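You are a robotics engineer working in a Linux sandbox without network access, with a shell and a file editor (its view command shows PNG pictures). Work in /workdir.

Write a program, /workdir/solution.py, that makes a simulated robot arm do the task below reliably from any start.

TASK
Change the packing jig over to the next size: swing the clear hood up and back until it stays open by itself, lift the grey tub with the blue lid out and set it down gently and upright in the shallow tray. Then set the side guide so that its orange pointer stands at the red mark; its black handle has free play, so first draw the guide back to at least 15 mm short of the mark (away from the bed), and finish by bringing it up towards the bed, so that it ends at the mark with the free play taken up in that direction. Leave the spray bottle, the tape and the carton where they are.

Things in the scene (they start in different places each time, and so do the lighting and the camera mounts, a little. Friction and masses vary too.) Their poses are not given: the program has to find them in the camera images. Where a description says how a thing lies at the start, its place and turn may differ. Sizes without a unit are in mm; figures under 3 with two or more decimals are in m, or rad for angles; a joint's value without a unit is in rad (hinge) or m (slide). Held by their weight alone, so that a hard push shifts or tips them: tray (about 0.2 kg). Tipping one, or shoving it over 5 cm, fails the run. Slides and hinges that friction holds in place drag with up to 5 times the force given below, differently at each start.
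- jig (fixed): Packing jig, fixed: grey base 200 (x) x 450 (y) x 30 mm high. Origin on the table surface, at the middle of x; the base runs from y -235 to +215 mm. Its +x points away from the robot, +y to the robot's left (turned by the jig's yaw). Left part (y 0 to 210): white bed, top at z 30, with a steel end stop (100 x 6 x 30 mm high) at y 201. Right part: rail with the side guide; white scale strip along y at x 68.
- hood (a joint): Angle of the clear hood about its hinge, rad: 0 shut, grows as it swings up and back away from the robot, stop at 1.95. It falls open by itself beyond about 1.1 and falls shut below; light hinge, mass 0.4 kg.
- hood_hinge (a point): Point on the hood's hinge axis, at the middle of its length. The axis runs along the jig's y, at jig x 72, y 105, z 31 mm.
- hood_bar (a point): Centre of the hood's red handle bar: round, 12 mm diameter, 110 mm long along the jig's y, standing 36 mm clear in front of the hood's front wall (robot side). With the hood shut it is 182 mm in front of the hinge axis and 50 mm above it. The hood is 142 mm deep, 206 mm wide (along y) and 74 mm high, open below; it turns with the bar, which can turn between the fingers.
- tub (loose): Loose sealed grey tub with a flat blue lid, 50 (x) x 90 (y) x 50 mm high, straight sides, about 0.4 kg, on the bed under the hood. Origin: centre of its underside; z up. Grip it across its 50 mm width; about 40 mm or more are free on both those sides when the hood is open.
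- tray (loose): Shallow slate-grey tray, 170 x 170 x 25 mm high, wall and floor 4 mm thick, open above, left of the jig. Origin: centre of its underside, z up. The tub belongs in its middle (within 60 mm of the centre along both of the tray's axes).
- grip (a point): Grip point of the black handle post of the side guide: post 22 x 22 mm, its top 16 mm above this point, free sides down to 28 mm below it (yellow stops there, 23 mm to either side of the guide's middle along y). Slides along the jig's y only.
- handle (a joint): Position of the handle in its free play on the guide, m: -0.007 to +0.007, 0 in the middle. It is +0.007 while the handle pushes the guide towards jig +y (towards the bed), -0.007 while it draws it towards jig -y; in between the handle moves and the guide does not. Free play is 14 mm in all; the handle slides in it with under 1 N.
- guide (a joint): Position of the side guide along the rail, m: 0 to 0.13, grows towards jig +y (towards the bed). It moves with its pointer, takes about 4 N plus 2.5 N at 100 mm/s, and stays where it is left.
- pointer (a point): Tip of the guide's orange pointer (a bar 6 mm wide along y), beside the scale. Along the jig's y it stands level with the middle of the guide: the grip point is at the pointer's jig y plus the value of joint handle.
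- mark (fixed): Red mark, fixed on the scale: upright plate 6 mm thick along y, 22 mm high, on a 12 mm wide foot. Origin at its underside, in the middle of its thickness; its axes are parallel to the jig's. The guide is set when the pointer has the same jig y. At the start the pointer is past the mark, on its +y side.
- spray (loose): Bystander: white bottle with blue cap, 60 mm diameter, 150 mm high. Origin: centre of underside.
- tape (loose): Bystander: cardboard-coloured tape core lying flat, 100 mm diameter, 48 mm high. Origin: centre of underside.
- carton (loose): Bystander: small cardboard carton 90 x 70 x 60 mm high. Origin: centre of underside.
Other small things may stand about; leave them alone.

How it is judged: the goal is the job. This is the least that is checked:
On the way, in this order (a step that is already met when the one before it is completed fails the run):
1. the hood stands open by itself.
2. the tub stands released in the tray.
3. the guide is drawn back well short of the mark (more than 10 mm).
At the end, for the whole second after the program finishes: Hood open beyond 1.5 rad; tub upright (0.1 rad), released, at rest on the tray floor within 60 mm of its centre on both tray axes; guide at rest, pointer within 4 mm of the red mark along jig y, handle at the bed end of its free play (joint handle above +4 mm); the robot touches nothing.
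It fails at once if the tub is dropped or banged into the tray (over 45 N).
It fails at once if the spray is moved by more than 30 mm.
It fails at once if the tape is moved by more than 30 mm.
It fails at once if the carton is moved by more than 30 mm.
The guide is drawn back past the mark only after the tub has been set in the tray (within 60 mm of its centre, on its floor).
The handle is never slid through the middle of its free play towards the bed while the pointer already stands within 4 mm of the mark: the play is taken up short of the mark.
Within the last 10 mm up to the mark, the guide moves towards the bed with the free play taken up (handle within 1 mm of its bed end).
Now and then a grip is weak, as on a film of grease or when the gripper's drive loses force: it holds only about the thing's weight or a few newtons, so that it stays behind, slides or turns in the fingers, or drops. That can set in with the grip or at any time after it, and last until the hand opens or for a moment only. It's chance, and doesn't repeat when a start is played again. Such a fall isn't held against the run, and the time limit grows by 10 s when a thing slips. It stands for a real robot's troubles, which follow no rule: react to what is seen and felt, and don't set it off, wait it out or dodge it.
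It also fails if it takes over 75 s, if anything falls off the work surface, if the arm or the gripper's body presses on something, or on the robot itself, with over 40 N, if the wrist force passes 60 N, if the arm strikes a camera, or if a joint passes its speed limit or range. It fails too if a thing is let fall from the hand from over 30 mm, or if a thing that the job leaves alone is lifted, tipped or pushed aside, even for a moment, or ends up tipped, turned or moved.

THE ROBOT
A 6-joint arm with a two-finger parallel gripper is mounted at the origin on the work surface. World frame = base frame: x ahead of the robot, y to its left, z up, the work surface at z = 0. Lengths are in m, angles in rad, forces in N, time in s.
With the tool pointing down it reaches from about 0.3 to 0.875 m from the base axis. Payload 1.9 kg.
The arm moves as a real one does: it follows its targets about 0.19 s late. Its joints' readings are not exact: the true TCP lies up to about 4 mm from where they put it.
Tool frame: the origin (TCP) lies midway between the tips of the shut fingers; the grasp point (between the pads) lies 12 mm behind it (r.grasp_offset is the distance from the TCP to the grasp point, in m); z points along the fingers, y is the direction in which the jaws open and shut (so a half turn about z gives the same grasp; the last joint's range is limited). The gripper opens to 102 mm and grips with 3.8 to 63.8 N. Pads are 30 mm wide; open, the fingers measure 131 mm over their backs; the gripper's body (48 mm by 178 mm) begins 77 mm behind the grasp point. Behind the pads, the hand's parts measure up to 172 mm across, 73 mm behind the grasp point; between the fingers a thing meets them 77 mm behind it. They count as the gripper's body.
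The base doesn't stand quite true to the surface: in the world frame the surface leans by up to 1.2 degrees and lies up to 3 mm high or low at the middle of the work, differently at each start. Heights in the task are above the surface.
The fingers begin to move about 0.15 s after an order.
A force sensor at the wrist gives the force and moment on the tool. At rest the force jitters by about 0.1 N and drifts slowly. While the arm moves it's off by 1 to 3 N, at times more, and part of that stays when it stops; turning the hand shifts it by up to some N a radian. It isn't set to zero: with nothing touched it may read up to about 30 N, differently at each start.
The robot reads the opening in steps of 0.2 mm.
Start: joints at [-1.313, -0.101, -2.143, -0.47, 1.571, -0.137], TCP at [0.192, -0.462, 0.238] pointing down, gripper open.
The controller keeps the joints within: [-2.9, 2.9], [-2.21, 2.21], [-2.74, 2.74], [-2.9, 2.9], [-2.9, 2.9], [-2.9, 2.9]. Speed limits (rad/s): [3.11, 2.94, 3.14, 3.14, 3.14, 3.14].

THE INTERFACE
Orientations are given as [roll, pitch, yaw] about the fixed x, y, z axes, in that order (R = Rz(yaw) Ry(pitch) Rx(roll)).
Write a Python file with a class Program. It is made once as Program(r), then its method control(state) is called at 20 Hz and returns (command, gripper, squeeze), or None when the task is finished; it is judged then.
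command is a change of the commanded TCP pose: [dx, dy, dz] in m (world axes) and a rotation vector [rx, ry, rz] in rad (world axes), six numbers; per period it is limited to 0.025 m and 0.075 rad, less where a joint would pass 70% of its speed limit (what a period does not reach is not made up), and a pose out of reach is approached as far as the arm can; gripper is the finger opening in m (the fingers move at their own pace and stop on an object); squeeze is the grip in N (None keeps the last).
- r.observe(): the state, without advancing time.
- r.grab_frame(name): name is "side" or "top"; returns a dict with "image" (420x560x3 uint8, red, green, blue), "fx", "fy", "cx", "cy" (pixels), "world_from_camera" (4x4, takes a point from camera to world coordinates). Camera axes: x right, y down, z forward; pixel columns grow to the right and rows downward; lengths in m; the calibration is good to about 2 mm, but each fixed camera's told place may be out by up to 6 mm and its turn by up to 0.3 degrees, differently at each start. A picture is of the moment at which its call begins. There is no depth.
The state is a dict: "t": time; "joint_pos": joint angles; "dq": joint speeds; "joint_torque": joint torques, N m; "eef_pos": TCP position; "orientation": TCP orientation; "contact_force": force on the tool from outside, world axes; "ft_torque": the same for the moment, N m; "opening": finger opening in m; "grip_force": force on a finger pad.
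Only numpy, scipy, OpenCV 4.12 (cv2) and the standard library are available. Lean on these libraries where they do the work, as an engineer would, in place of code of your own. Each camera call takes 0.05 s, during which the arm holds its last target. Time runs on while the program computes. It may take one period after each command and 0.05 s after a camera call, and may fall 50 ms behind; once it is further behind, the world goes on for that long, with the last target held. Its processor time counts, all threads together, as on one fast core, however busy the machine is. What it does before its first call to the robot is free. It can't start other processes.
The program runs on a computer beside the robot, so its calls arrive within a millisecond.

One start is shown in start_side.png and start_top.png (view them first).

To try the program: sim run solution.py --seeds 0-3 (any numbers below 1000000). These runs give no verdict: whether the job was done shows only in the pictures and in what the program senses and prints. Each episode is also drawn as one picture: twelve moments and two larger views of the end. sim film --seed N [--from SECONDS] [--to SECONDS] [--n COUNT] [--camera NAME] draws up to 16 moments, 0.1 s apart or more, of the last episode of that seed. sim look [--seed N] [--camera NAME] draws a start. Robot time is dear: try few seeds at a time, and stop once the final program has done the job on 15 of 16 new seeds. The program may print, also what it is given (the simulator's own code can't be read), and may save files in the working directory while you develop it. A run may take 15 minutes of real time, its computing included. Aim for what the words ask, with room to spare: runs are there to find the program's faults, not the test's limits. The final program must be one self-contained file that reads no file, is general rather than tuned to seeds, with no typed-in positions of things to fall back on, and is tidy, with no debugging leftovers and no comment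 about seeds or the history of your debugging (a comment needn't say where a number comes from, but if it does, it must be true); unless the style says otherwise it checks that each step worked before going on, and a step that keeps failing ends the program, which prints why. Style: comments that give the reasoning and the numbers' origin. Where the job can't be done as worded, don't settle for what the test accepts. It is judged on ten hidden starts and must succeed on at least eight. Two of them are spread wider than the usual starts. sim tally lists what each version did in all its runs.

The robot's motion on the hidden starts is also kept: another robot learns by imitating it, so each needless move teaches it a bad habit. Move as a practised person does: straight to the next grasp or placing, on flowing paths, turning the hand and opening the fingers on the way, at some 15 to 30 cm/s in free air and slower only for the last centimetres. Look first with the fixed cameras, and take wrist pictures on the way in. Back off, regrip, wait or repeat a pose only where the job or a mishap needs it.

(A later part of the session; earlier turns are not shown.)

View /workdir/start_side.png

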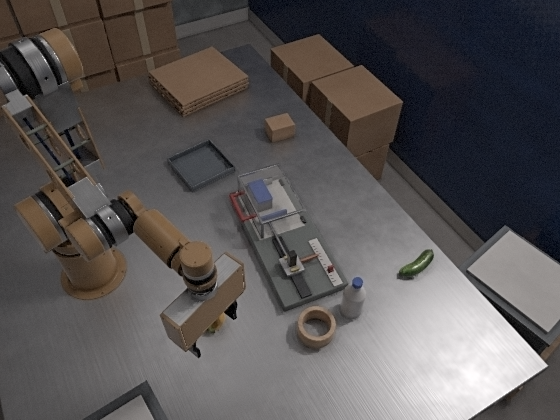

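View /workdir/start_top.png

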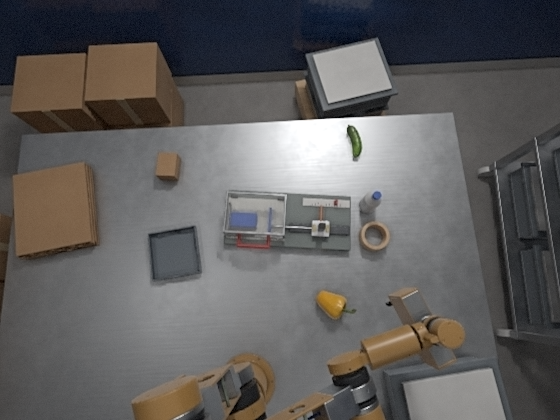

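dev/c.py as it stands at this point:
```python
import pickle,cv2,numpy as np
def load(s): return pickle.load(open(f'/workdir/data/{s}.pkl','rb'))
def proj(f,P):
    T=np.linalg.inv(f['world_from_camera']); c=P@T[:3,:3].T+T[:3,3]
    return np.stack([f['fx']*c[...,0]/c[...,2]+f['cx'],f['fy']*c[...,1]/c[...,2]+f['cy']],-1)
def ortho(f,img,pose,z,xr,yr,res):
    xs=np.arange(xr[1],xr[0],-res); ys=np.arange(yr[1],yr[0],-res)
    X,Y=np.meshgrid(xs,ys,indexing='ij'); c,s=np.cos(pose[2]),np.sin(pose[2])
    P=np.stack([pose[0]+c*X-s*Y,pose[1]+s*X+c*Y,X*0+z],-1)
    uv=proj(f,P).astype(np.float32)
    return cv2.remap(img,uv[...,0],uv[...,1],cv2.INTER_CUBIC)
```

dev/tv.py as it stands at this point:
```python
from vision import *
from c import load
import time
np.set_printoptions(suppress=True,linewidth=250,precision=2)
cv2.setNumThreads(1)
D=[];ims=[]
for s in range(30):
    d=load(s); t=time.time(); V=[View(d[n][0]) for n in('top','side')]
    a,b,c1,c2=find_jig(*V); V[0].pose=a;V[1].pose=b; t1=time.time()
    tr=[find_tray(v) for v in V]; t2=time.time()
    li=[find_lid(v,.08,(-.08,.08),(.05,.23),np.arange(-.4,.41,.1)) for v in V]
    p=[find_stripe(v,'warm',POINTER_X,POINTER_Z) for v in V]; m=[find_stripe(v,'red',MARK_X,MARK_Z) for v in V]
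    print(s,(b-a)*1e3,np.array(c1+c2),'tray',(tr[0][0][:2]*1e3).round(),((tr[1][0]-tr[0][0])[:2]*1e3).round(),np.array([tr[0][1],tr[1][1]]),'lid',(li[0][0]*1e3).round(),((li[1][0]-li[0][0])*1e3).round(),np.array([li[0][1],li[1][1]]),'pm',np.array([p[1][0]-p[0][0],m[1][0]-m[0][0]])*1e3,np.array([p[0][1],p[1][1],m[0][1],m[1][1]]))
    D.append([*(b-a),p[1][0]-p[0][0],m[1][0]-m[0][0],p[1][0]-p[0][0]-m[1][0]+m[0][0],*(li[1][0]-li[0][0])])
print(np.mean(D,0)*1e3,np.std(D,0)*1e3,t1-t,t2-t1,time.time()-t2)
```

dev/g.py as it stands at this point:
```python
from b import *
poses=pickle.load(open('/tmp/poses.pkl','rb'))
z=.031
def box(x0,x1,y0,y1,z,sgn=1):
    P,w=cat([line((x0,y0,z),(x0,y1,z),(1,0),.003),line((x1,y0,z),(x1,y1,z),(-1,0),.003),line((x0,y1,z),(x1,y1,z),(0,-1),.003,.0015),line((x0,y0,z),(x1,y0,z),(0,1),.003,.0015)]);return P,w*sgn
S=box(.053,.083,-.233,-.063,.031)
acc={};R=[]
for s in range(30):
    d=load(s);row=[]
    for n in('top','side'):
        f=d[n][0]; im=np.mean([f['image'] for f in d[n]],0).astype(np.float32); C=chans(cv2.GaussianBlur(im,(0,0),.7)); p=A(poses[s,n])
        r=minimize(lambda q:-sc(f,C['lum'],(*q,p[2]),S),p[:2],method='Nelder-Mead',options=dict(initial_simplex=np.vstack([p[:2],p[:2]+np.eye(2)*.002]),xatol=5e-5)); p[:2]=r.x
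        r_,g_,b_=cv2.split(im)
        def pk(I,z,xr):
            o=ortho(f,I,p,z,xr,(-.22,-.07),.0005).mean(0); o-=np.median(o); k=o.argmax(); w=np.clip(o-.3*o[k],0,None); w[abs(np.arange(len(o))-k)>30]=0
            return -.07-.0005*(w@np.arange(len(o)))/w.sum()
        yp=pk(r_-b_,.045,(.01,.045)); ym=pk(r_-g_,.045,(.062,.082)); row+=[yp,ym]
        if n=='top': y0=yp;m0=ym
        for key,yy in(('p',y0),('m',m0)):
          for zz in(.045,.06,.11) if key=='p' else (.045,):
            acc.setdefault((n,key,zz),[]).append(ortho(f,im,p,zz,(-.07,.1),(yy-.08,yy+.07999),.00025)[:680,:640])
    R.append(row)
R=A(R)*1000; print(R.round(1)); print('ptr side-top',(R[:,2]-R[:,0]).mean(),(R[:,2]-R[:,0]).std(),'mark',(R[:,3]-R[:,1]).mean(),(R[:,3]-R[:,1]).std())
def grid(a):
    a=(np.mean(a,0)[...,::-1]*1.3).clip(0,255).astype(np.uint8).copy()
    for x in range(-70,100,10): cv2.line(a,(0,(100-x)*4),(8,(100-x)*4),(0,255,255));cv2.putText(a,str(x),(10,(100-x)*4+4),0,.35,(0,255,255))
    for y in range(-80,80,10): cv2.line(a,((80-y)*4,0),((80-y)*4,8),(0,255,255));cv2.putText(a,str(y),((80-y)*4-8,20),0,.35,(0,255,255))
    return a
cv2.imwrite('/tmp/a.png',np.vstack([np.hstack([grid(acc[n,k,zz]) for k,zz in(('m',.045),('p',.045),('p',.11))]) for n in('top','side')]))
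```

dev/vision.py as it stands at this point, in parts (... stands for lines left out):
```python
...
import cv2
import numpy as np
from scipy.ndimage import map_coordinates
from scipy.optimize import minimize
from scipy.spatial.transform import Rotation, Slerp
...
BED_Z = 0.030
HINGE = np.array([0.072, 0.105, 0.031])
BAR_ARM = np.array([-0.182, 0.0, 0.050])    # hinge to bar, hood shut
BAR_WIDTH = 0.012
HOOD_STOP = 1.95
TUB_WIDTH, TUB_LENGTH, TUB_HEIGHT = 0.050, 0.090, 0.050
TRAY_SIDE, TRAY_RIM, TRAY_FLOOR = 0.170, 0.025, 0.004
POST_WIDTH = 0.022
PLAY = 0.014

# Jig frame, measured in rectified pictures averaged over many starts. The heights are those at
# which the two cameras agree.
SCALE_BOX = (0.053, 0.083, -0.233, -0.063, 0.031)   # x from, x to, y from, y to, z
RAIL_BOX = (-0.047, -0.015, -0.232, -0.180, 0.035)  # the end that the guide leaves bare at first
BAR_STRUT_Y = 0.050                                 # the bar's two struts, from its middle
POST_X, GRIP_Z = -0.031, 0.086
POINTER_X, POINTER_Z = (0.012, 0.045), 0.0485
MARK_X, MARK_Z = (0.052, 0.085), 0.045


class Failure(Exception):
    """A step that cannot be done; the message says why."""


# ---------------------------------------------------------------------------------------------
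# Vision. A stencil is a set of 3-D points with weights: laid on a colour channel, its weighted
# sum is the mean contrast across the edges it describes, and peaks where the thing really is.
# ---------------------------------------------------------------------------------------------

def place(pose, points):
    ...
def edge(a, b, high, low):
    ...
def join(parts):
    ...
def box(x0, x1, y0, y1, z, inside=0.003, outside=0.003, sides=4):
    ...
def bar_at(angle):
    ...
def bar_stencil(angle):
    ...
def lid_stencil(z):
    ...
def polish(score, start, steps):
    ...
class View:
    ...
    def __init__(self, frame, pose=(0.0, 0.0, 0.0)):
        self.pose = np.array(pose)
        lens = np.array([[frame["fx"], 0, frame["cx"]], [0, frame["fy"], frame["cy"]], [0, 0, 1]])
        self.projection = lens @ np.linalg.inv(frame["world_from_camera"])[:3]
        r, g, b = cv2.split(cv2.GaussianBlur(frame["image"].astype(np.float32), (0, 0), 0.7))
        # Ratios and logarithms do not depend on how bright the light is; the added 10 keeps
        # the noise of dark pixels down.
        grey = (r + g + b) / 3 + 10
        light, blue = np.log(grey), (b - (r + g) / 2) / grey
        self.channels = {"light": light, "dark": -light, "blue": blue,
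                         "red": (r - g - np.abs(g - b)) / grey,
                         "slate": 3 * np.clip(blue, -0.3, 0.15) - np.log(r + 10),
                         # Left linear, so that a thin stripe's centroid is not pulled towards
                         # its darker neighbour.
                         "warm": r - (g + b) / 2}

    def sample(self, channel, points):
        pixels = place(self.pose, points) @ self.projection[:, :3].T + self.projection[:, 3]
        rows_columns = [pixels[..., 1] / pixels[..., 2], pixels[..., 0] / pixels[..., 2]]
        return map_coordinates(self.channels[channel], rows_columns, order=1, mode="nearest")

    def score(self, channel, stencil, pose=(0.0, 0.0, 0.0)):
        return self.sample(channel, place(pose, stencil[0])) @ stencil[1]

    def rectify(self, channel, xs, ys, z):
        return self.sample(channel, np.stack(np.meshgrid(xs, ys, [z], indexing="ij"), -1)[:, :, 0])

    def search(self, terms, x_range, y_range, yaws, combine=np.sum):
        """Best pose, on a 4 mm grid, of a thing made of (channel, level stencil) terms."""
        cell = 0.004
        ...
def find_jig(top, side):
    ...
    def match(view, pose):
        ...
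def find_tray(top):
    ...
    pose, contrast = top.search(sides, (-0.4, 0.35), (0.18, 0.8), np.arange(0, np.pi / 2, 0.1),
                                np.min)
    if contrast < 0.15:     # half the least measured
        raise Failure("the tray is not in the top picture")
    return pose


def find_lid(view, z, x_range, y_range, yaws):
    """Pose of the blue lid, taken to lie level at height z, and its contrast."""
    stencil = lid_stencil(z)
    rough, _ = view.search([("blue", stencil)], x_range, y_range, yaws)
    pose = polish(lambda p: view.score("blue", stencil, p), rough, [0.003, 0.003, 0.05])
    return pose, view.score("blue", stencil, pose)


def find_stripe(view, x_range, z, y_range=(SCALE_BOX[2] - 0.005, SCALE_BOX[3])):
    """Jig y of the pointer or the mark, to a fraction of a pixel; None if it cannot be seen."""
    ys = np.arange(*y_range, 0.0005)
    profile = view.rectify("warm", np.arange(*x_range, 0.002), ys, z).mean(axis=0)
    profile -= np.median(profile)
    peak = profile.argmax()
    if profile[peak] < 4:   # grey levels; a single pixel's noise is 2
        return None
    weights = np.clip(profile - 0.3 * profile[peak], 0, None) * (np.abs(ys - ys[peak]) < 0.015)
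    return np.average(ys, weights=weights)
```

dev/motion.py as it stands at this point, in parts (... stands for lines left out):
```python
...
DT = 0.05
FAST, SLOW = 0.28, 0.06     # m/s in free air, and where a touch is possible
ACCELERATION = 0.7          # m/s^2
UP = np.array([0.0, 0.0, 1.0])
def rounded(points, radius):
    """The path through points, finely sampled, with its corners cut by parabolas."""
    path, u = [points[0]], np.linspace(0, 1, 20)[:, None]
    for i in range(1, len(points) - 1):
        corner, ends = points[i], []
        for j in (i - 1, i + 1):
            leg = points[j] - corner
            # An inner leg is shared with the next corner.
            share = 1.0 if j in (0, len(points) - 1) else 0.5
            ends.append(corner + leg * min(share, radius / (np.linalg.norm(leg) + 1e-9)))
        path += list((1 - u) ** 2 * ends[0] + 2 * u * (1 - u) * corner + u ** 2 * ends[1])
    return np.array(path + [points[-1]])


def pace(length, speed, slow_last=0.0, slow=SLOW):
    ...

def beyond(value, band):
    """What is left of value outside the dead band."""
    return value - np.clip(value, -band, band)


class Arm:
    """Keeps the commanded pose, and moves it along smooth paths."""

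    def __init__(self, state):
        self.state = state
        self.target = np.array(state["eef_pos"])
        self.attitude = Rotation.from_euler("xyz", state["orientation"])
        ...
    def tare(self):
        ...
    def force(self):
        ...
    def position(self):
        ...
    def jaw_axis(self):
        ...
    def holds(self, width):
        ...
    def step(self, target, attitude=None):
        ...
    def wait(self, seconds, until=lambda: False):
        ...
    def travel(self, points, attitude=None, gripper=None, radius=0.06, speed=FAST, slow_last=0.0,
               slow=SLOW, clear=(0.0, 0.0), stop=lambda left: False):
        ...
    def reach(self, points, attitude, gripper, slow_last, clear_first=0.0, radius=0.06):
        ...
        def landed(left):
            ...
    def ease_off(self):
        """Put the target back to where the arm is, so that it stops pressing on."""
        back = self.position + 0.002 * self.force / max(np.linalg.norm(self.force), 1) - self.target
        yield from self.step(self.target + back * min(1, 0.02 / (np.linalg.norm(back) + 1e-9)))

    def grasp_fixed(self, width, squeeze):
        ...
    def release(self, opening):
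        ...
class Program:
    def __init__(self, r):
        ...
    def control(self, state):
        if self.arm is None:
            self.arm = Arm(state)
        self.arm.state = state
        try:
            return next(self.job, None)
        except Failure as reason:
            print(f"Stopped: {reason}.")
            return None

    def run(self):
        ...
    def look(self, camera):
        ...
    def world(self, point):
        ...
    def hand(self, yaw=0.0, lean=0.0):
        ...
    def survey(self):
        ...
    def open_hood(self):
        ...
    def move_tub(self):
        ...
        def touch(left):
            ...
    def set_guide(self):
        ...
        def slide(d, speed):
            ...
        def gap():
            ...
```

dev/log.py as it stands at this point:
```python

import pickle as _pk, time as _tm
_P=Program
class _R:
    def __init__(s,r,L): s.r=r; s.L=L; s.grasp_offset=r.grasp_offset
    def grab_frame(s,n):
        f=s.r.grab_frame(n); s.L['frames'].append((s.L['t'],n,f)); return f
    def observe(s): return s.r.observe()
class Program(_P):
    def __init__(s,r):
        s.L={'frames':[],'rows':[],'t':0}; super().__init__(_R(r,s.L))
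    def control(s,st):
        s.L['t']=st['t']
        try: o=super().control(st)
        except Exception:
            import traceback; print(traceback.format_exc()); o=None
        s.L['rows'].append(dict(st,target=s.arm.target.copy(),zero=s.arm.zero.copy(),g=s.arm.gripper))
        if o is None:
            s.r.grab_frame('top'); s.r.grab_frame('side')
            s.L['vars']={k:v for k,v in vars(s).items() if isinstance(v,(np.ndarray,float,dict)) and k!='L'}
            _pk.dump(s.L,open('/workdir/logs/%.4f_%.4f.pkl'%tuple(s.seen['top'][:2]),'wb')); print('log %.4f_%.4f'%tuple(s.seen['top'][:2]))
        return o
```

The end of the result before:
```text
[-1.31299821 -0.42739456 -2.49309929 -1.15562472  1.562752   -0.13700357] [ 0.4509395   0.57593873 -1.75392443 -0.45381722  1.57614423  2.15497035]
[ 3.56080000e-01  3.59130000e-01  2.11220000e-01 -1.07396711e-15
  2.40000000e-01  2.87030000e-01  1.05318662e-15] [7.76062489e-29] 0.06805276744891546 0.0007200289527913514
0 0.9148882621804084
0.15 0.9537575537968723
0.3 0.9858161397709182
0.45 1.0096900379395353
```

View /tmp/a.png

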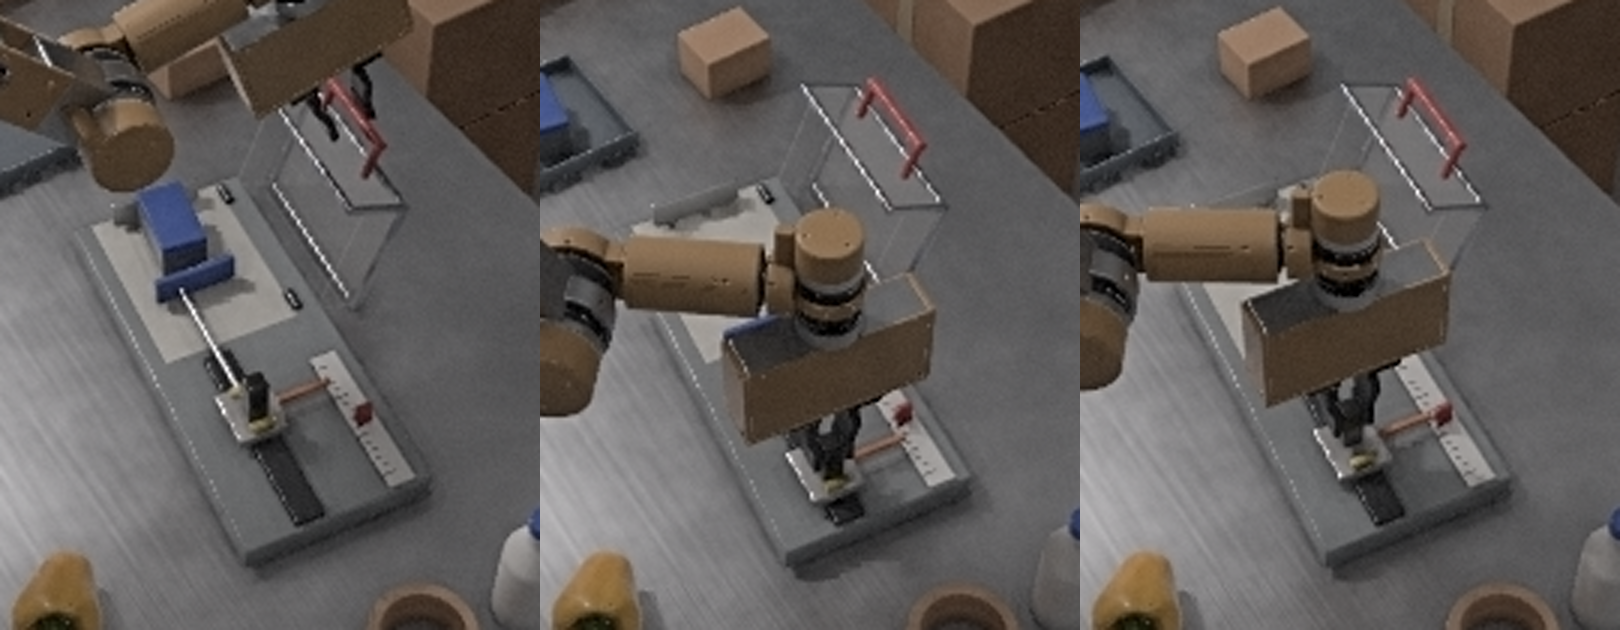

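```bash
cd /workdir; cat > dev/fing.py <<'E'
from c import *
from scipy.spatial.transform import Rotation as R
import glob
def rect(f,p,ax):
    a=np.arange(-.1,.1,.00025); h=np.arange(.11,-.03,-.00025); H,Aa=np.meshgrid(h,a,indexing='ij')
    uv=proj(f,p+Aa[...,None]*ax+H[...,None]*[0,0,1]).astype(np.float32); return cv2.remap(f['image'].astype(np.float32),uv[...,0],uv[...,1],cv2.INTER_CUBIC)
def grid(a):
    a=(a[...,::-1]*1.5).clip(0,255).astype(np.uint8).copy()
    for x in range(-100,100,10): cv2.line(a,((x+100)*4,540),((x+100)*4,560),(0,255,255));cv2.putText(a,str(x),((x+100)*4-8,535),0,.35,(0,255,255))
    for y in range(-20,110,10): cv2.line(a,(0,(110-y)*4),(8,(110-y)*4),(0,255,255));cv2.putText(a,str(y),(10,(110-y)*4+4),0,.35,(0,255,255))
    return a[:560,:800]
o=[]
for s in(2,5):
    d=load(s);st=d['st'];o.append(grid(rect(d['side'][0],st['eef_pos'],-R.from_euler('xyz',st['orientation']).apply([0,1,0]))))
L=pickle.load(open(glob.glob('logs/*')[0],'rb'));F=[x for x in L['frames'] if x[1]=='side']
for t,n,f in (F[2],F[-1]):
    st=min(L['rows'],key=lambda r:abs(r['t']-t));o.append(grid(rect(f,st['eef_pos'],-R.from_euler('xyz',st['orientation']).apply([0,1,0]))))
cv2.imwrite('/tmp/a.png',np.vstack([np.hstack(o[:2]),np.hstack(o[2:])]))
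E
python3 dev/fing.py
```

View /tmp/a.png

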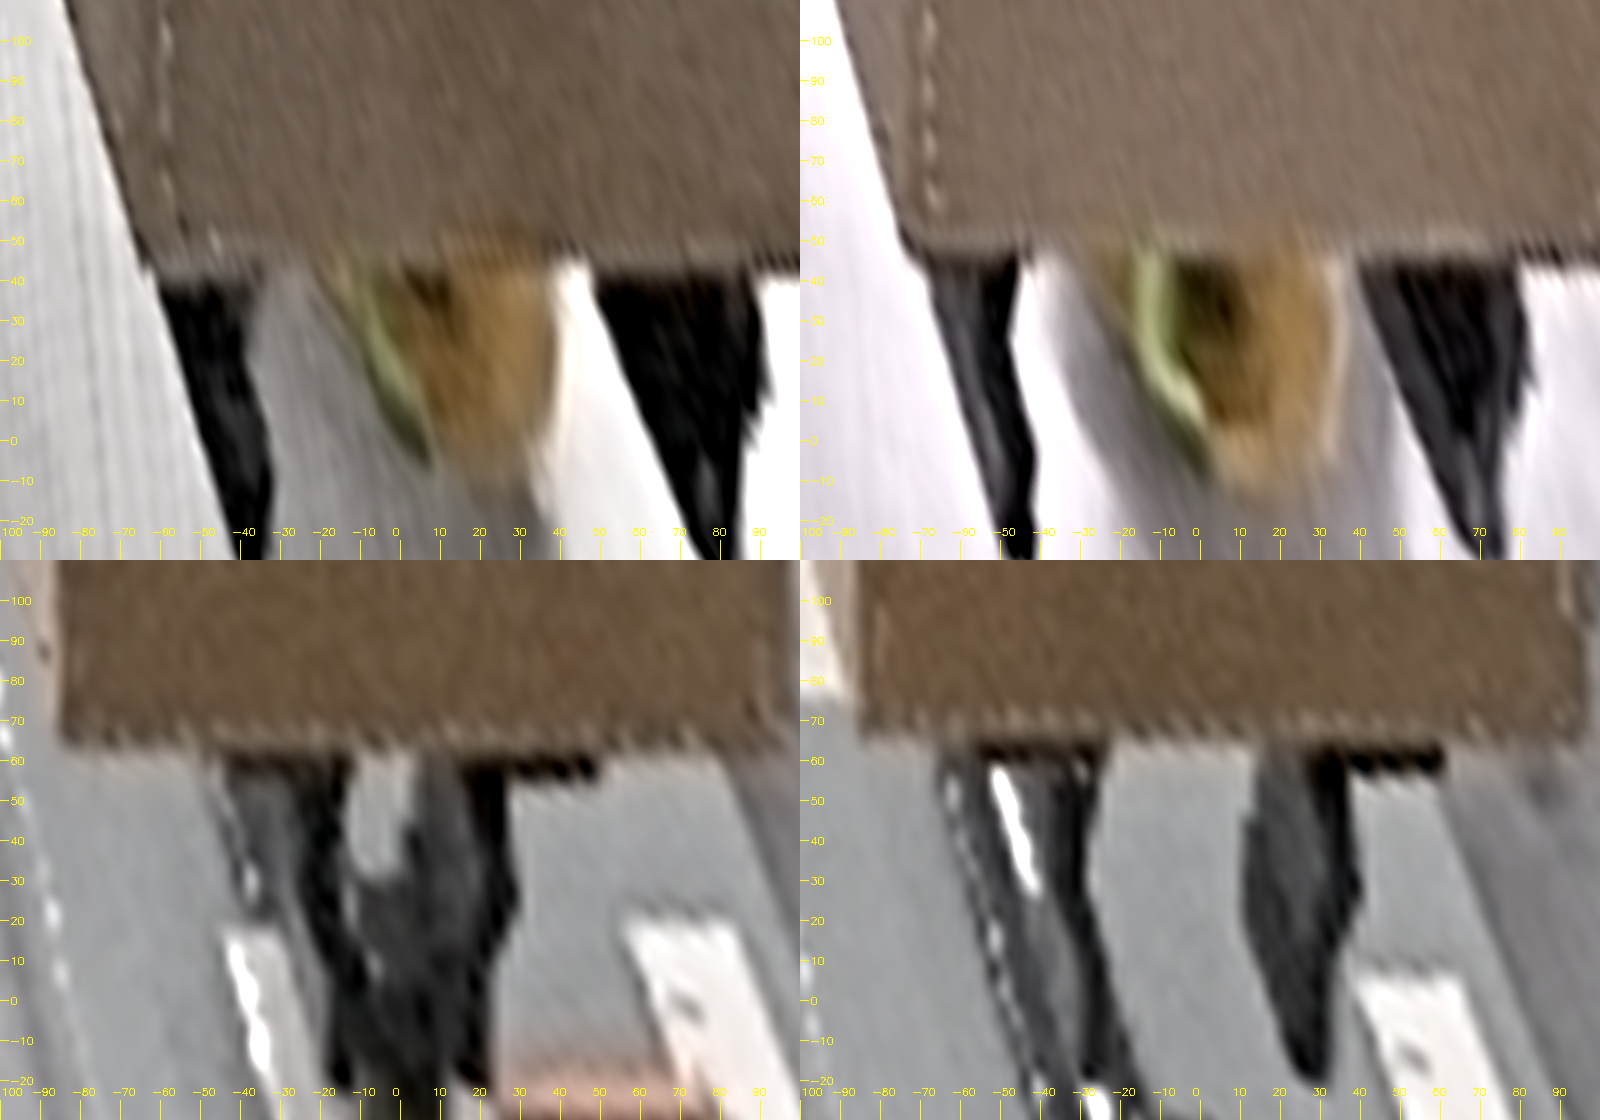

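```bash
cd /workdir; python3 - <<'E'
s=open('dev/vision.py').read()
s=s.replace("POINTER_X, POINTER_Z = (0.012, 0.045), 0.0485","POINTER_X, POINTER_Z = (0.016, 0.042), 0.0485")
s=s.replace('''        r, g, b = cv2.split(''','''        self.camera = frame["world_from_camera"][:3, 3]
        r, g, b = cv2.split(''')
s=s[:s.index('def find_lid')]
s+='''def find_lid(view, z, x_range, y_range, yaws):
    """Pose of the blue lid, taken to lie level at height z, and its contrast."""
    stencil = lid_stencil(z)
    rough, _ = view.search([("blue", stencil)], x_range, y_range, yaws)
    pose = polish(lambda p: view.score("blue", stencil, p), rough, [0.003, 0.003, 0.05])
    return pose, view.score("blue", stencil, pose)


def find_fallen_lid(top, side):
    """Centre and attitude of the lid from both cameras, wherever between bed and tray it lies."""
    points, weights = lid_stencil(0.0)

    def contrasts(p):
        laid = Rotation.from_euler("xyz", p[3:]).apply(points) + p[:3]
        return [view.sample("blue", laid) @ weights for view in (top, side)]

    (x, y, yaw), _ = find_lid(top, 0.065, (-0.35, 0.25), (0.02, 0.7), np.arange(0, np.pi, 0.15))
    # The top camera fixes a line of sight; the side camera tells how far along it the lid is.
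    seen = np.array([x, y, 0.065])
    sight = top.line_of_sight(seen)
    rough = max((np.r_[seen + dz * sight, 0, 0, yaw] for dz in np.arange(-0.025, 0.04, 0.004)),
                key=lambda p: sum(contrasts(p)))
    pose = polish(lambda p: sum(contrasts(p)), rough, [0.004] * 3 + [0.15] * 3)
    tilt = np.hypot(*pose[3:5])
    if min(contrasts(pose)) < LID_CONTRAST or tilt > 0.7:
        raise Failure("the tub is not to be found lid up, so it cannot be picked up again")
    if tilt < 0.12:     # within the fit's noise
        pose[3:5] = 0
    return pose[:3], Rotation.from_euler("xyz", pose[3:])


def find_stripe(view, x_range, z, y_range=SCALE_BOX[2:4]):
    """Jig y of the pointer or the mark, to a fraction of a pixel; None if it cannot be seen."""
    cell, flank = 0.0005, 36    # the flanks lie 18 mm out, clear of the blurred stripe
    ys = np.arange(y_range[0] - flank * cell, y_range[1] + flank * cell, cell)
    profile = view.rectify("warm", np.arange(*x_range, 0.002), ys, z).mean(axis=0)
    # It has to stand above both flanks: the gripper's body is warm in colour too, but broad.
    ridge = profile[flank:-flank] - np.maximum(profile[:-2 * flank], profile[2 * flank:])
    if ridge.max() < 5:         # grey levels; a single pixel's noise is 2
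        return None
    window = slice(ridge.argmax(), ridge.argmax() + 2 * flank + 1)
    weights = np.clip(profile[window] - profile[window][flank] + 0.7 * ridge.max(), 0, None)
    return np.average(ys[window], weights=weights)


'''
s=s.replace('''    def rectify(self''','''    def line_of_sight(self, point):
        """Direction from point to the camera, scaled to rise by 1."""
        ray = place((0, 0, -self.pose[2]), self.camera - place(self.pose, point))
        return ray / ray[2]

    def rectify(self''')
s=s.replace('''

class Failure''','''
# Least contrast that counts as seeing the thing, well under what the pictures gave.
LID_CONTRAST, BAR_CONTRAST = 0.045, 0.04


class Failure''')
open('dev/vision.py','w').write(s)
E
cat > dev/motion.py <<'E'
# ---------------------------------------------------------------------------------------------
# Motion. Every action is a generator that yields one command per control period.
# ---------------------------------------------------------------------------------------------

DT = 0.05
FAST = 0.28         # m/s in free air
SLOW = 0.045        # m/s where a finger might meet something
ACCELERATION = 0.7  # m/s^2
TURN_RATE = 0.7     # rad/s on average; the peak, 1.5 times that, stays under the command limit
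UP = np.array([0.0, 0.0, 1.0])
HAND_DOWN = Rotation.from_euler("xyz", [np.pi, 0, -np.pi / 2])  # jaws along x


def rounded(points, radius):
    """The path through points, finely sampled, with its corners cut by parabolas."""
    path, u = [points[0]], np.linspace(0, 1, 20)[:, None]
    for i in range(1, len(points) - 1):
        corner, ends = points[i], []
        for j in (i - 1, i + 1):
            leg = points[j] - corner
            share = 1.0 if j in (0, len(points) - 1) else 0.5   # inner legs serve two corners
            ends.append(corner + leg * min(share, radius / (np.linalg.norm(leg) + 1e-9)))
        path += list((1 - u) ** 2 * ends[0] + 2 * u * (1 - u) * corner + u ** 2 * ends[1])
    return np.array(path + [points[-1]])


def pace(length, speed, slow_last=0.0, slow=SLOW):
    """Distance covered after each period, from rest to rest, at slow over the last slow_last."""
    done, v = 0.0, 0.0
    while done < length:
        left = length - done
        to_brake = max(left - slow_last - v * DT, 0.0)
        v = min(v + ACCELERATION * DT, speed, np.sqrt(2 * ACCELERATION * left),
                np.sqrt(slow ** 2 + 2 * ACCELERATION * to_brake))
        done = min(done + v * DT, length)
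        yield done


def ease(u):
    u = np.clip(u, 0, 1)
    return u * u * (3 - 2 * u)


def give_way(force):
    """One period's step with a force that a fixed guide puts on the hand.

    The arm measured about 10 N/mm stiff and answers 0.2 s late, so 0.3 mm/s per N is as fast
    as it can yield without swinging. The first 3 N may be the sensor's own error.
    """
    size = np.linalg.norm(force)
    return force / (size + 1e-9) * min(0.0003 * DT * max(size - 3, 0), 0.001)


class Arm:
    """Keeps the commanded pose, and moves it along smooth paths."""

    def __init__(self, state):
        self.state = state
        self.target = self.position
        self.attitude = Rotation.from_euler("xyz", state["orientation"])
        self.gripper, self.squeeze = state["opening"], None
        self.tare()

    def tare(self):
        self.zero = np.array(self.state["contact_force"])

    @property
    def force(self):
        return self.state["contact_force"] - self.zero

    @property
    def position(self):
        return np.array(self.state["eef_pos"])

    @property
    def jaw_axis(self):
        return self.attitude.apply([0, 1, 0])

    def holds(self, width):
        """Shutting fingers stay apart only while the thing is between them."""
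        return self.state["opening"] > width - 0.008

    def step(self, target, attitude=None):
        attitude = self.attitude if attitude is None else attitude
        command = np.r_[target - self.target, (attitude * self.attitude.inv()).as_rotvec()]
        self.target, self.attitude = np.array(target), attitude
        yield command, self.gripper, self.squeeze

    def wait(self, seconds, until=lambda: False):
        for _ in range(round(seconds / DT)):
            if until():
                return True
            yield from self.step(self.target)
        return until()

    def travel(self, points, attitude=None, gripper=None, radius=0.06, speed=FAST, slow_last=0.0,
               slow=SLOW, clear=(0.0, 0.0), stop=lambda left: False):
        """Flow through points; False if stop(distance left) cut that short.

        The hand turns and the fingers change on the way, but not over the first clear[0] and
        the last clear[1] of it.
        """
        path = rounded([self.target, *points], radius)
        along = np.r_[0, np.cumsum(np.linalg.norm(np.diff(path, axis=0), axis=1))]
        goal = self.attitude if attitude is None else attitude
        turn = Slerp([0, 1], Rotation.concatenate([self.attitude, goal]))
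        turn_length = max(along[-1] - sum(clear), 0.3 * along[-1], 1e-6)
        turn_start = min(clear[0], along[-1] - turn_length)
        angle = (goal * self.attitude.inv()).magnitude()
        speed = min(speed, TURN_RATE * turn_length / (angle + 1e-9))
        for s in pace(along[-1], speed, slow_last, slow):
            if stop(along[-1] - s):
                return False
            if gripper is not None and s >= turn_start:
                self.gripper = gripper
            yield from self.step(np.array([np.interp(s, along, axis) for axis in path.T]),
                                 turn(ease((s - turn_start) / turn_length)))
        return True

    def reach(self, points, attitude, gripper, slow_last, clear_first=0.0, radius=0.06):
        """Travel to a grasp. Should a finger meet something, sidestep it and go on."""
        def touched(left):
            if left > slow_last:
                self.tare()     # the sensor wanders while the arm moves
            return np.linalg.norm(self.force) > 9

        for _ in range(4):
            if (yield from self.travel(points, attitude, gripper, radius, slow_last=slow_last,
                                       clear=(clear_first, slow_last + 0.02), stop=touched)):
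                # The arm lags by 0.19 s and the fingers by 0.15 s, so little waiting is needed.
                if not (yield from self.wait(0.1, lambda: touched(0.0))):
                    return
            # The fingers taper, so the push they get points away from what they have met.
            aside = 0.005 * self.jaw_axis * np.copysign(1, self.force @ self.jaw_axis)
            backed = self.position + attitude.apply([0, 0, -0.008]) + aside
            yield from self.ease_off()
            yield from self.travel([backed])
            yield from self.wait(0.25)
            self.tare()
            points, slow_last = [points[-1] + aside], 1.0
        raise Failure("the fingers keep landing on something on the way to a grasp")

    def ease_off(self):
        """Put the target back to where the arm is, so that it stops pressing on."""
        back = self.position - self.target
        yield from self.step(self.target + back * min(1, 0.024 / (np.linalg.norm(back) + 1e-9)))

    def grasp_fixed(self, width, squeeze):
        """Close on a thing that cannot shift to the fingers' middle, so that the hand has to.

        With one finger on it, its centre lies half the spare opening to that finger's side.
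        The fingers close lightly until both touch.
        """
        self.tare()
        self.gripper, self.squeeze = 0.0, 8.0
        for _ in range(50):
            spare = self.state["opening"] - width
            if spare < 0.0015:
                break
            push, shift = self.force @ self.jaw_axis, 0.0
            if abs(push) > 4:
                centre = self.position + np.sign(push) * spare / 2 * self.jaw_axis
                shift = np.clip((centre - self.target) @ self.jaw_axis, -0.002, 0.002)
            yield from self.step(self.target + shift * self.jaw_axis)
        self.squeeze = squeeze
        yield from self.wait(0.05)
        return self.holds(width)

    def release(self, opening):
        self.gripper = opening
        if not (yield from self.wait(1.5, lambda: self.state["opening"] > opening - 0.012)):
            raise Failure("the fingers do not open")


# ---------------------------------------------------------------------------------------------
# The job.
# ---------------------------------------------------------------------------------------------

TRIES = 4

BAR_OPENING = 0.034     # the far finger then passes midway between the bar and the hood's wall
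BAR_DEPTH = 0.016       # bar behind the fingertips: it rolls some mm along the pads as it turns
BAR_SQUEEZE = 9.0       # the bar weighs about 2 N, and light fingers give way where the arc is off
HOOD_RELEASE = 1.86     # 17 mm of arc short of the stop, on which the hood then settles softly

TUB_OPENING = 0.078     # 14 mm spare inside each finger, about 11 mm outside
TUB_DEPTH = 0.034       # fingertips below the lid, which puts the pads level with the tub's middle
CARRY_Z = 0.110         # fingertips; the tub then clears the 60 mm high end stop by 34 mm

POST_OPENING = 0.048
TRANSIT_Z = 0.140       # fingertips 38 mm above the post, the highest thing on the way to it
DRAW_BACK = 0.021       # short of the mark; 15 mm are asked for
SET_WITHIN = 0.0015     # of the mark; 4 mm are allowed and the cameras agree to about 1 mm


class Program:
    def __init__(self, r):
        self.r = r
        self.arm = None
        self.job = self.run()

    def control(self, state):
        if self.arm is None:
            self.arm = Arm(state)
        self.arm.state = state
        try:
            return next(self.job, None)
        except Failure as reason:
            print(f"Stopped: {reason}.")
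            return None

    def run(self):
        self.survey()
        yield from self.open_hood()
        yield from self.move_tub()
        yield from self.set_guide()

    # ----- Looking -----

    def survey(self):
        """Find everything before moving, while the arm hides nothing from either camera."""
        top, side = (View(self.r.grab_frame(name)) for name in ("top", "side"))
        top.pose, side.pose = find_jig(top, side)
        self.jig_seen_by = {"top": top.pose, "side": side.pose}
        # The top camera counts for a little more: the table's height hardly affects it.
        self.jig = 0.55 * top.pose + 0.45 * side.pose
        self.tray = find_tray(top)

        lid_z = BED_Z + TUB_HEIGHT
        (x, y, yaw), contrast = find_lid(top, lid_z, (-0.1, 0.1), (0.04, 0.25),
                                         np.arange(-0.4, 0.41, 0.1))
        if contrast < LID_CONTRAST:
            raise Failure("the tub is not to be seen under the hood")
        self.lid, self.tub_attitude = np.array([x, y, lid_z]), Rotation.from_euler("z", yaw)

        pointer, side_pointer = (find_stripe(v, POINTER_X, POINTER_Z) for v in (top, side))
        self.mark, side_mark = (find_stripe(v, MARK_X, MARK_Z) for v in (top, side))
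        if None in (pointer, side_pointer, self.mark):
            raise Failure("the pointer or the mark is not to be seen")
        self.gap = pointer - self.mark
        # Only the side camera sees the pointer while the hand is on the guide. Where it should
        # end up there follows from the top camera's gap, and from its own sight of the mark
        # unless that disagrees (glare, or something standing in front).
        self.side_mark = side_pointer - self.gap
        if side_mark is not None and abs(side_mark - self.side_mark) < 0.003:
            self.side_mark = (self.side_mark + side_mark) / 2
        self.side_sight = side.line_of_sight([POINTER_X[0], self.mark, POINTER_Z])

    def look(self, camera):
        return View(self.r.grab_frame(camera), self.jig_seen_by[camera])

    def world(self, point):
        return place(self.jig, point)

    def hand(self, turn=Rotation.identity()):
        """Hand down with the jaws along the jig's x, then turned within the jig's frame."""
        return Rotation.from_euler("z", self.jig[2]) * turn * HAND_DOWN

    # ----- The hood -----

    def hood_is_open(self):
        """The bar shows at or near the stop; only the hood's own weight can keep it there."""
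        stencils = [bar_stencil(HOOD_STOP + off) for off in np.arange(-0.1, 0.06, 0.025)]
        return any(view.score("red", stencil) > BAR_CONTRAST
                   for view in map(self.look, ("side", "top")) for stencil in stencils)

    def open_hood(self):
        arm = self.arm
        for _ in range(TRIES):
            bar = self.world(bar_at(0.0))
            # The way in from the start stays above the 150 mm bottle.
            over = np.r_[bar[:2], np.clip(arm.target[2], bar[2] + 0.05, 0.19)]
            yield from arm.reach([over, bar - BAR_DEPTH * UP], self.hand(), BAR_OPENING, 0.03)
            if (yield from arm.grasp_fixed(BAR_WIDTH, BAR_SQUEEZE)):
                self.jig[:2] += (arm.target - bar)[:2]      # touch knows better than the cameras
                if (yield from self.swing_hood()):
                    yield from arm.release(BAR_OPENING)
                    if self.hood_is_open():
                        return
            # Out of the bar's circle, to let the hood fall whichever way it will.
            print("The hood is not in hand and not seen open; looking where it comes to rest.")
            arm.gripper = BAR_OPENING
            yield from arm.travel([arm.target + 0.05 * UP])
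            yield from arm.wait(0.5)
            if self.hood_is_open():
                return
        raise Failure("the hood would not stay open")

    def swing_hood(self):
        """Lead the bar round the hinge, letting it turn in the fingers. False if it is lost."""
        arm, hinge, radius = self.arm, self.world(HINGE), np.linalg.norm(BAR_ARM)
        # Where the arc ends near the limit of reach, the fingers point outwards to gain some.
        lean = np.clip(4 * (np.hypot(*self.world(bar_at(HOOD_RELEASE))[:2]) - 0.81), 0, 0.45)
        extra = 0.0
        for s in pace(radius * HOOD_RELEASE, 0.16, slow_last=0.01):
            if not arm.holds(BAR_WIDTH):
                return False
            angle = s / radius
            outward = (self.world(bar_at(angle)) - hinge) / radius
            extra += give_way(outward * (arm.force @ outward)) @ outward
            attitude = self.hand(Rotation.from_euler("y", -lean * ease(angle - 0.8)))
            yield from arm.step(hinge + (radius + extra) * outward
                                + attitude.apply([0, 0, BAR_DEPTH]), attitude)
        yield from arm.wait(0.1)
        return True

    # ----- The tub -----

    @staticmethod
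    def least_yaw(point):
        """The hand's least yaw at a world point that leaves the last joint 0.2 rad of range."""
        return np.arctan2(point[1], point[0]) - 1.25

    def move_tub(self):
        """Ends with the tub seen in the tray and the open fingers round the guide's post."""
        arm = self.arm
        for _ in range(TRIES):
            if not self.tub_is_placed():
                if (yield from self.pick_tub()) and (yield from self.place_tub()):
                    self.lid = np.r_[self.tray[:2], TRAY_FLOOR + TUB_HEIGHT]
                    self.tub_attitude = Rotation.identity()
                else:
                    print("The tub has slipped from the fingers; looking for it.")
                    yield from self.find_tub_again()
            if self.tub_is_placed():
                yield from self.reach_post()
                # Only now is the arm out of the top camera's way.
                x, y = self.tray[:2]
                pose, contrast = find_lid(self.look("top"), self.lid[2], (x - 0.11, x + 0.11),
                                          (y - 0.11, y + 0.11), np.arange(0, np.pi, 0.2))
                self.lid[:2] = pose[:2]
                if contrast > LID_CONTRAST and self.tub_is_placed():
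                    return
                print("The tub is not seen in the middle of the tray; looking for it.")
                yield from self.find_tub_again(beyond=self.tray[1])
        raise Failure("the tub would not go into the tray")

    def tub_is_placed(self):
        """Level, on the tray's floor, and well inside the 60 mm allowed."""
        offset = place((0, 0, -self.tray[2]), self.lid - [*self.tray[:2], TRAY_FLOOR + TUB_HEIGHT])
        level = self.tub_attitude.apply(UP)[2] > 0.999
        return level and np.abs(offset[:2]).max() < 0.045 and abs(offset[2]) < 0.01

    def pick_tub(self):
        arm = self.arm
        normal = self.tub_attitude.apply(UP)
        grasp = self.world(self.lid - TUB_DEPTH * normal)
        # Of the two equal grasps, take the one that the last joint can reach.
        yaw = self.tub_attitude.as_euler("xyz")[2] + self.jig[2]
        half_turns = np.ceil((self.least_yaw(grasp) - yaw) / np.pi)
        attitude = self.hand(self.tub_attitude * Rotation.from_euler("z", half_turns * np.pi))
        # First out along the fingers, off the bar; then high enough to clear the open hood.
        out = arm.target + arm.attitude.apply([0, 0, -0.05 * (arm.target[2] < 0.2)])
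        over = self.world(self.lid + (0.19 - self.lid[2]) * normal)
        yield from arm.reach([out, over, grasp], attitude, TUB_OPENING, 0.03, clear_first=0.04,
                             radius=0.08)
        arm.tare()
        arm.gripper, arm.squeeze = 0.0, 30.0
        yield from arm.wait(1.0, lambda: arm.state["opening"] < TUB_WIDTH + 0.002)
        yield from arm.wait(0.05)
        return arm.holds(TUB_WIDTH)

    def place_tub(self):
        """Carry the tub over and lower it until the tray bears it. False if it is lost."""
        arm = self.arm
        rest = self.world([*self.tray[:2], TRAY_FLOOR + TUB_HEIGHT - TUB_DEPTH])
        yaw = max(np.arctan2(-arm.jaw_axis[1], -arm.jaw_axis[0]) % (2 * np.pi) - 2 * np.pi
                  * (arm.jaw_axis[1] > 0 and arm.jaw_axis[0] < 0), self.least_yaw(rest))
        # The table's lean and the arm's error leave the floor's height open by about 10 mm.
        doubt = 0.011
        bottom = rest - doubt * UP

        def interrupted(left):
            if left < 0.1:
                # Enough for the 4 N tub, and it slides in the fingers rather than be rammed.
                arm.squeeze = 12.0
            landed = left < 0.06 and arm.force[2] > 4
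            return landed or not arm.holds(TUB_WIDTH) or np.linalg.norm(arm.force) > 20

        height = CARRY_Z
        for _ in range(2):
            yield from arm.travel(
                [np.r_[arm.target[:2], height], np.r_[rest[:2], height], bottom],
                Rotation.from_euler("z", yaw) * HAND_DOWN, radius=0.035, slow_last=2 * doubt,
                slow=0.018, clear=(0.05, 0.05), stop=interrupted)
            if not arm.holds(TUB_WIDTH):
                return False
            yield from arm.ease_off()
            if np.linalg.norm((arm.position - rest)[:2]) < 0.02:
                break
            height += 0.03      # hanging low in the fingers, it has caught on something
        else:
            raise Failure("the way to the tray is blocked")

        if arm.position[2] > rest[2] + doubt:
            # It has slid or turned in the fingers. Held loosely, it settles flat as they go down.
            arm.squeeze = 4.0
            yield from arm.travel([rest + 0.005 * UP], speed=0.03,
                                  stop=lambda left: arm.force[2] > 20)
            yield from arm.ease_off()
        yield from arm.release(TUB_OPENING)
        return True

    def find_tub_again(self, beyond=None):
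        """Rise to the left of where the tub may lie, so that both cameras see past the arm."""
        arm = self.arm
        arm.gripper = TUB_OPENING
        here = place((0, 0, -self.jig[2]), arm.position - [*self.jig[:2], 0])
        y = max(here[1] if beyond is None else beyond, self.lid[1]) + 0.13
        aside = self.world([here[0], min(y, self.tray[1] + 0.13), 0.2])
        yaw = max(self.jig[2], self.least_yaw(aside))
        yield from arm.travel([np.r_[arm.target[:2], 0.2], aside],
                              Rotation.from_euler("z", yaw) * HAND_DOWN, clear=(0.05, 0.0))
        yield from arm.wait(0.25)
        self.lid, self.tub_attitude = find_fallen_lid(self.look("top"), self.look("side"))

    # ----- The guide -----

    def post_grasp(self):
        """Hand pose on the post. Its jaws close along x, which keeps the body off the bottle."""
        # If the side camera looks down steeply, lean away so that the body leaves the pointer
        # in view: at a slope of 0.65 its edge shows 50 mm from the post.
        lean = np.clip(0.65 + self.side_sight[1], 0, 0.35)
        attitude = self.hand(Rotation.from_euler("x", -lean))
        grip = self.world([POST_X, self.mark + self.gap, GRIP_Z])
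        return grip + attitude.apply([0, 0, self.r.grasp_offset]), attitude

    def reach_post(self):
        arm = self.arm
        grasp, attitude = self.post_grasp()
        yield from arm.reach([np.r_[arm.target[:2], max(TRANSIT_Z, arm.target[2])],
                              np.r_[grasp[:2], TRANSIT_Z], grasp],
                             attitude, POST_OPENING, 0.03, clear_first=0.07, radius=0.04)

    def measure_gap(self):
        """Update how far the pointer is past the mark; False if it cannot be seen."""
        expected = self.side_mark + self.gap
        pointer = find_stripe(self.look("side"), POINTER_X, POINTER_Z,
                              (expected - 0.035, expected + 0.06))
        if pointer is not None:
            self.gap = pointer - self.side_mark
        return pointer is not None

    def set_guide(self):
        arm = self.arm
        drawn_back, slack = False, PLAY / 2     # at first the handle may be anywhere in its play
        for _ in range(2 * TRIES):
            if arm.gripper > 0 and not (yield from arm.grasp_fixed(POST_WIDTH, 50.0)):
                yield from self.return_to_post()
                continue
            yield from self.slide_to(0.0 if drawn_back else -DRAW_BACK, slack)
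            in_hand, slack = arm.holds(POST_WIDTH), 0.0
            seen = self.measure_gap()
            if not drawn_back and self.gap < -DRAW_BACK + 0.004:
                drawn_back, slack = True, PLAY
            elif drawn_back and self.gap > SET_WITHIN + 0.001:
                drawn_back, slack = False, PLAY     # it may only come to the mark from behind
            elif drawn_back and self.gap > -SET_WITHIN:
                # Let go while still pushing, so that the handle stays at the bed end of its play.
                yield from arm.release(POST_OPENING)
                yield from arm.travel([arm.target + 0.055 * UP])
                if not seen:
                    raise Failure("the guide is set by the hand's travel, but the pointer is "
                                  "hidden and could not be checked")
                return
            # Beyond the free play and the cameras' error, the post has slid along the pads.
            slid = abs((arm.position - self.post_grasp()[0]) @ self.rail_direction()) > 0.018
            if slid or not in_hand:
                yield from self.return_to_post()
        raise Failure("the guide would not come to the mark")

    def rail_direction(self):
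        return place((0, 0, self.jig[2]), [0, 1, 0])

    def return_to_post(self):
        """Open, and go back along the rail to where the post has stayed."""
        print("The post has slipped in the fingers; taking hold again.")
        arm, rail = self.arm, self.rail_direction()
        yield from arm.release(POST_OPENING)
        for _ in range(2):      # the hand may have hidden the pointer from the first look
            way = (self.post_grasp()[0] - arm.target) @ rail
            if abs(way) > 0.005:
                yield from arm.travel([arm.target + way * rail], speed=0.1)
                yield from arm.wait(0.2)
            self.measure_gap()

    def slide_to(self, goal, slack):
        """Move the pointer to goal (past the mark), with slack still to take up on the way.

        The drag bends the arm by millimetres, so it is the hand's measured place that is
        steered. Once the play is surely taken up, one picture ties the pointer to the hand.
        """
        arm, way = self.arm, np.sign(goal - self.gap)
        ahead = way * self.rail_direction()
        start, speed, tied = arm.position, 0.0, False
        distance = abs(goal - self.gap) + slack
        for _ in range(round(6 / DT)):
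            moved = (arm.position - start) @ ahead
            if not arm.holds(POST_WIDTH):
                self.gap -= way * 0.03      # it leaves the 30 mm pads about that far behind
                break
            self.gap = goal - way * min(distance - moved, abs(goal - self.gap))
            if not tied and moved > PLAY + 0.004:
                tied = True
                if self.measure_gap():
                    distance = moved + way * (goal - self.gap)
            drag = arm.force @ ahead
            # The hand runs on by about 1 mm. The guide drags with 30 N at most at this speed.
            if distance - moved < 0.0012 or drag < -40:
                break
            # 1.8 /s is slow enough for the arm's lag not to carry it past the goal.
            speed = min(speed + 0.4 * DT, 0.08, max(1.8 * (distance - moved), 0.005))
            yield from arm.step(arm.target + speed * DT * ahead
                                + give_way(arm.force - drag * ahead))
        yield from arm.wait(0.2)
E
python3 - <<'E'
s=open('/workdir/dev/motion.py').read()
a=s.index("        yaw = max(np.arctan2(-arm.jaw"); b=s.index("        # The table's lean and the arm's")
s=s[:a]+"        yaw = max((arm.attitude * HAND_DOWN.inv()).as_euler(\"xyz\")[2], self.least_yaw(rest))\n"+s[b:]
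open('/workdir/dev/motion.py','w').write(s)
s=open('/workdir/dev/log.py').read()
s=s.replace("s.seen","s.jig_seen_by").replace("        if o is None:","""        g=s.job; nm=[]
        while g is not None and getattr(g,'gi_frame',None): nm.append(g.gi_code.co_name); g=g.gi_yieldfrom
        s.L['rows'][-1]['ph']='/'.join(n for n in nm[1:] if n not in('step','wait','travel'))
        if o is None:
            import itertools
            for ph,rs in itertools.groupby(s.L['rows'],lambda r:r['ph']):
                rs=list(rs); print('%5.2f %-34s F %4.1f open %.1f-%.1f z %.1f'%(rs[0]['t'],ph,max(np.linalg.norm(r['contact_force']-r['zero']) for r in rs),1e3*min(r['opening'] for r in rs),1e3*max(r['opening'] for r in rs),rs[-1]['eef_pos'][2]*1e3))
            print('gaps',s.L.get('gaps'),'touch corr',(1e3*(s.jig-.55*s.jig_seen_by['top']-.45*s.jig_seen_by['side'])).round(1),'lid-tray',(1e3*(s.lid[:2]-s.tray[:2])).round())
            s.measure_gap(); print('final gap %.1f'%(s.gap*1e3))""")
s+='''    def measure_gap(s):
        k=super().measure_gap(); s.L.setdefault('gaps',[]).append(round(float(s.gap)*1e3,1) if k else None); return k
'''
open('/workdir/dev/log.py','w').write(s)
E
cat > dev/tv.py <<'E'
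from vision import *
from c import load
np.set_printoptions(suppress=True,linewidth=250,precision=2)
D=[]
for s in range(30):
    d=load(s); V=[View(d[n][0]) for n in('top','side')]
    a,b=find_jig(*V); V[0].pose=a;V[1].pose=b; find_tray(V[0])
    p=[find_stripe(v,POINTER_X,POINTER_Z) for v in V]; m=[find_stripe(v,MARK_X,MARK_Z) for v in V]
    op=max(v.score('red',bar_stencil(HOOD_STOP+o)) for v in V for o in np.arange(-.1,.06,.025))
    if None in p+m: print(s,p,m); continue
    D.append([(p[1]-m[1]-p[0]+m[0])*1e3,op,V[1].line_of_sight([.016,m[0],.048])[1]])
D=np.array(D);print(D.T,D.mean(0),D.std(0))
E
python3 dev/tv.py; cat dev/vision.py dev/motion.py dev/log.py > dev/try.py; sim run dev/try.py --seeds 0-2
```

```text
22 [np.float64(-0.115526180406237), np.float64(-0.11293040696138615)] [np.float64(-0.1456173959868468), None]
[[ 0.5   1.17  0.8  -0.04  0.4   0.42  1.83 -1.39 -0.34  0.99  0.69 -1.01  0.7   0.59 -0.39  0.7  -0.84  0.74 -0.34 -0.54 -1.14  0.66  1.01  1.2   0.99  1.77 -0.21 -0.79 -2.29]
 [ 0.    0.    0.    0.    0.    0.    0.    0.    0.    0.    0.    0.   -0.    0.    0.    0.    0.    0.   -0.    0.    0.    0.    0.    0.    0.    0.    0.    0.    0.  ]
 [-0.64 -0.61 -0.65 -0.59 -0.54 -0.55 -0.57 -0.74 -0.6  -0.46 -0.51 -0.68 -0.61 -0.69 -0.53 -0.6  -0.59 -0.62 -0.74 -0.68 -0.59 -0.56 -0.56 -0.54 -0.59 -0.44 -0.54 -0.65 -0.55]] [ 0.2   0.   -0.59] [0.96 0.   0.07]
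seed 0: ran (22.42 s, 0.32 s of it while the program computed)
  peaks (forces smoothed over 0.04 s; joint_speed as a share of its limit): {'wrist_N': 21.44, 'joint_speed': 0.34}
  printed:
     0.00 open_hood/reach                    F  1.2 open 33.9-102.0 z 71.1
     3.72 open_hood/grasp_fixed              F  0.8 open 11.9-33.9 z 66.2
     4.07 open_hood/swing_hood               F 21.4 open 11.9-16.1 z 178.9
     6.77 open_hood/release                  F  5.4 open 11.9-18.2 z 177.3
     7.02 move_tub/pick_tub/reach            F  1.9 open 28.0-78.0 z 51.9
     9.32 move_tub/pick_tub                  F  1.3 open 50.0-78.0 z 47.2
     9.67 move_tub/place_tub                 F  5.7 open 50.0-50.0 z 25.2
    12.22 move_tub/place_tub/ease_off        F 15.3 open 50.0-50.0 z 24.4
    12.27 move_tub/place_tub/release         F 18.7 open 50.0-56.4 z 24.7
    12.52 move_tub/reach_post/reach          F  1.8 open 47.9-78.0 z 80.0
    16.02 set_guide/grasp_fixed              F 18.6 open 22.3-47.9 z 76.2
    16.42 set_guide/slide_to                 F 23.8 open 21.8-21.8 z 75.7
    20.12 set_guide/release                  F  9.9 open 21.8-28.2 z 75.5
    20.42 set_guide                          F  1.7 open 39.4-47.9 z 112.4
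    20.97                                    F  1.0 open 47.9-47.9 z 118.7
    gaps [26.6, -21.2, -16.9, -0.5] touch corr [-0. -0. -0.] lid-tray [ 5. -2.]
    final gap -0.3
    log 0.5415_-0.1224
seed 1: ran (22.91 s, 0.21 s of it while the program computed)
  peaks (forces smoothed over 0.04 s; joint_speed as a share of its limit): {'wrist_N': 22.02, 'joint_speed': 0.34}
  printed:
     0.00 open_hood/reach                    F  1.8 open 33.9-102.0 z 69.1
     4.06 open_hood/grasp_fixed              F 19.5 open 11.9-33.9 z 67.8
     4.56 open_hood/swing_hood               F 22.7 open 11.9-12.7 z 179.0
     7.26 open_hood/release                  F  4.4 open 11.9-18.2 z 177.1
     7.51 move_tub/pick_tub/reach            F  1.6 open 28.0-78.0 z 51.4
     9.81 move_tub/pick_tub                  F  1.5 open 50.0-78.0 z 46.9
    10.16 move_tub/place_tub                 F  5.8 open 50.0-50.0 z 22.1
    12.71 move_tub/place_tub/ease_off        F 15.3 open 50.0-50.0 z 21.7
    12.76 move_tub/place_tub/release         F 17.2 open 50.2-56.6 z 21.7
    13.01 move_tub/reach_post/reach          F  1.6 open 47.9-78.0 z 79.5
    16.46 set_guide/grasp_fixed              F 12.4 open 22.3-47.9 z 75.6
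    16.86 set_guide/slide_to                 F 24.2 open 21.8-21.8 z 75.5
    20.61 set_guide/release                  F  9.7 open 21.8-28.4 z 75.2
    20.91 set_guide                          F  1.3 open 39.6-47.9 z 113.0
    21.46                                    F  1.5 open 47.9-47.9 z 119.3
    gaps [37.6, -20.6, -16.4, -0.5] touch corr [ 4.   0.4 -0. ] lid-tray [ 4. -4.]
    final gap -0.2
    log 0.6191_0.0120
seed 2: ran (23.02 s, 0.28 s of it while the program computed)
  peaks (forces smoothed over 0.04 s; joint_speed as a share of its limit): {'wrist_N': 24.05, 'joint_speed': 0.33}
  printed:
     0.00 open_hood/reach                    F  1.2 open 33.9-102.0 z 70.4
     3.83 open_hood/grasp_fixed              F 21.2 open 12.9-33.9 z 64.2
     4.38 open_hood/swing_hood               F 24.2 open 11.7-14.8 z 179.4
     7.08 open_hood/release                  F  2.8 open 11.7-18.2 z 177.5
     7.33 move_tub/pick_tub/reach            F  1.6 open 28.0-78.0 z 49.9
     9.68 move_tub/pick_tub                  F  4.2 open 49.8-78.0 z 46.7
    10.03 move_tub/place_tub                 F  6.6 open 49.8-50.0 z 25.2
    12.62 move_tub/place_tub/ease_off        F 20.3 open 50.0-50.0 z 24.6
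    12.68 move_tub/place_tub/release         F 23.1 open 50.0-56.4 z 24.6
    12.93 move_tub/reach_post/reach          F  1.2 open 47.9-78.0 z 78.5
    16.57 set_guide/grasp_fixed              F 15.6 open 22.0-47.9 z 75.1
    16.98 set_guide/slide_to                 F 28.0 open 21.8-21.8 z 74.7
    20.73 set_guide/release                  F 12.3 open 21.8-28.2 z 74.5
    21.02 set_guide                          F  1.7 open 39.6-47.9 z 111.7
    21.57                                    F  1.1 open 47.9-47.9 z 118.0
    gaps [26.9, -21.4, -16.6, 0.2] touch corr [-4.8  0.5  0. ] lid-tray [-5. -3.]
    final gap 0.2
    log 0.5722_-0.0915
seed 0 drawn, picture: /workdir/pics/film_34_0.png
seed 1 drawn, picture: /workdir/pics/film_34_1.png
seed 2 drawn, picture: /workdir/pics/film_34_2.png
3 run
```

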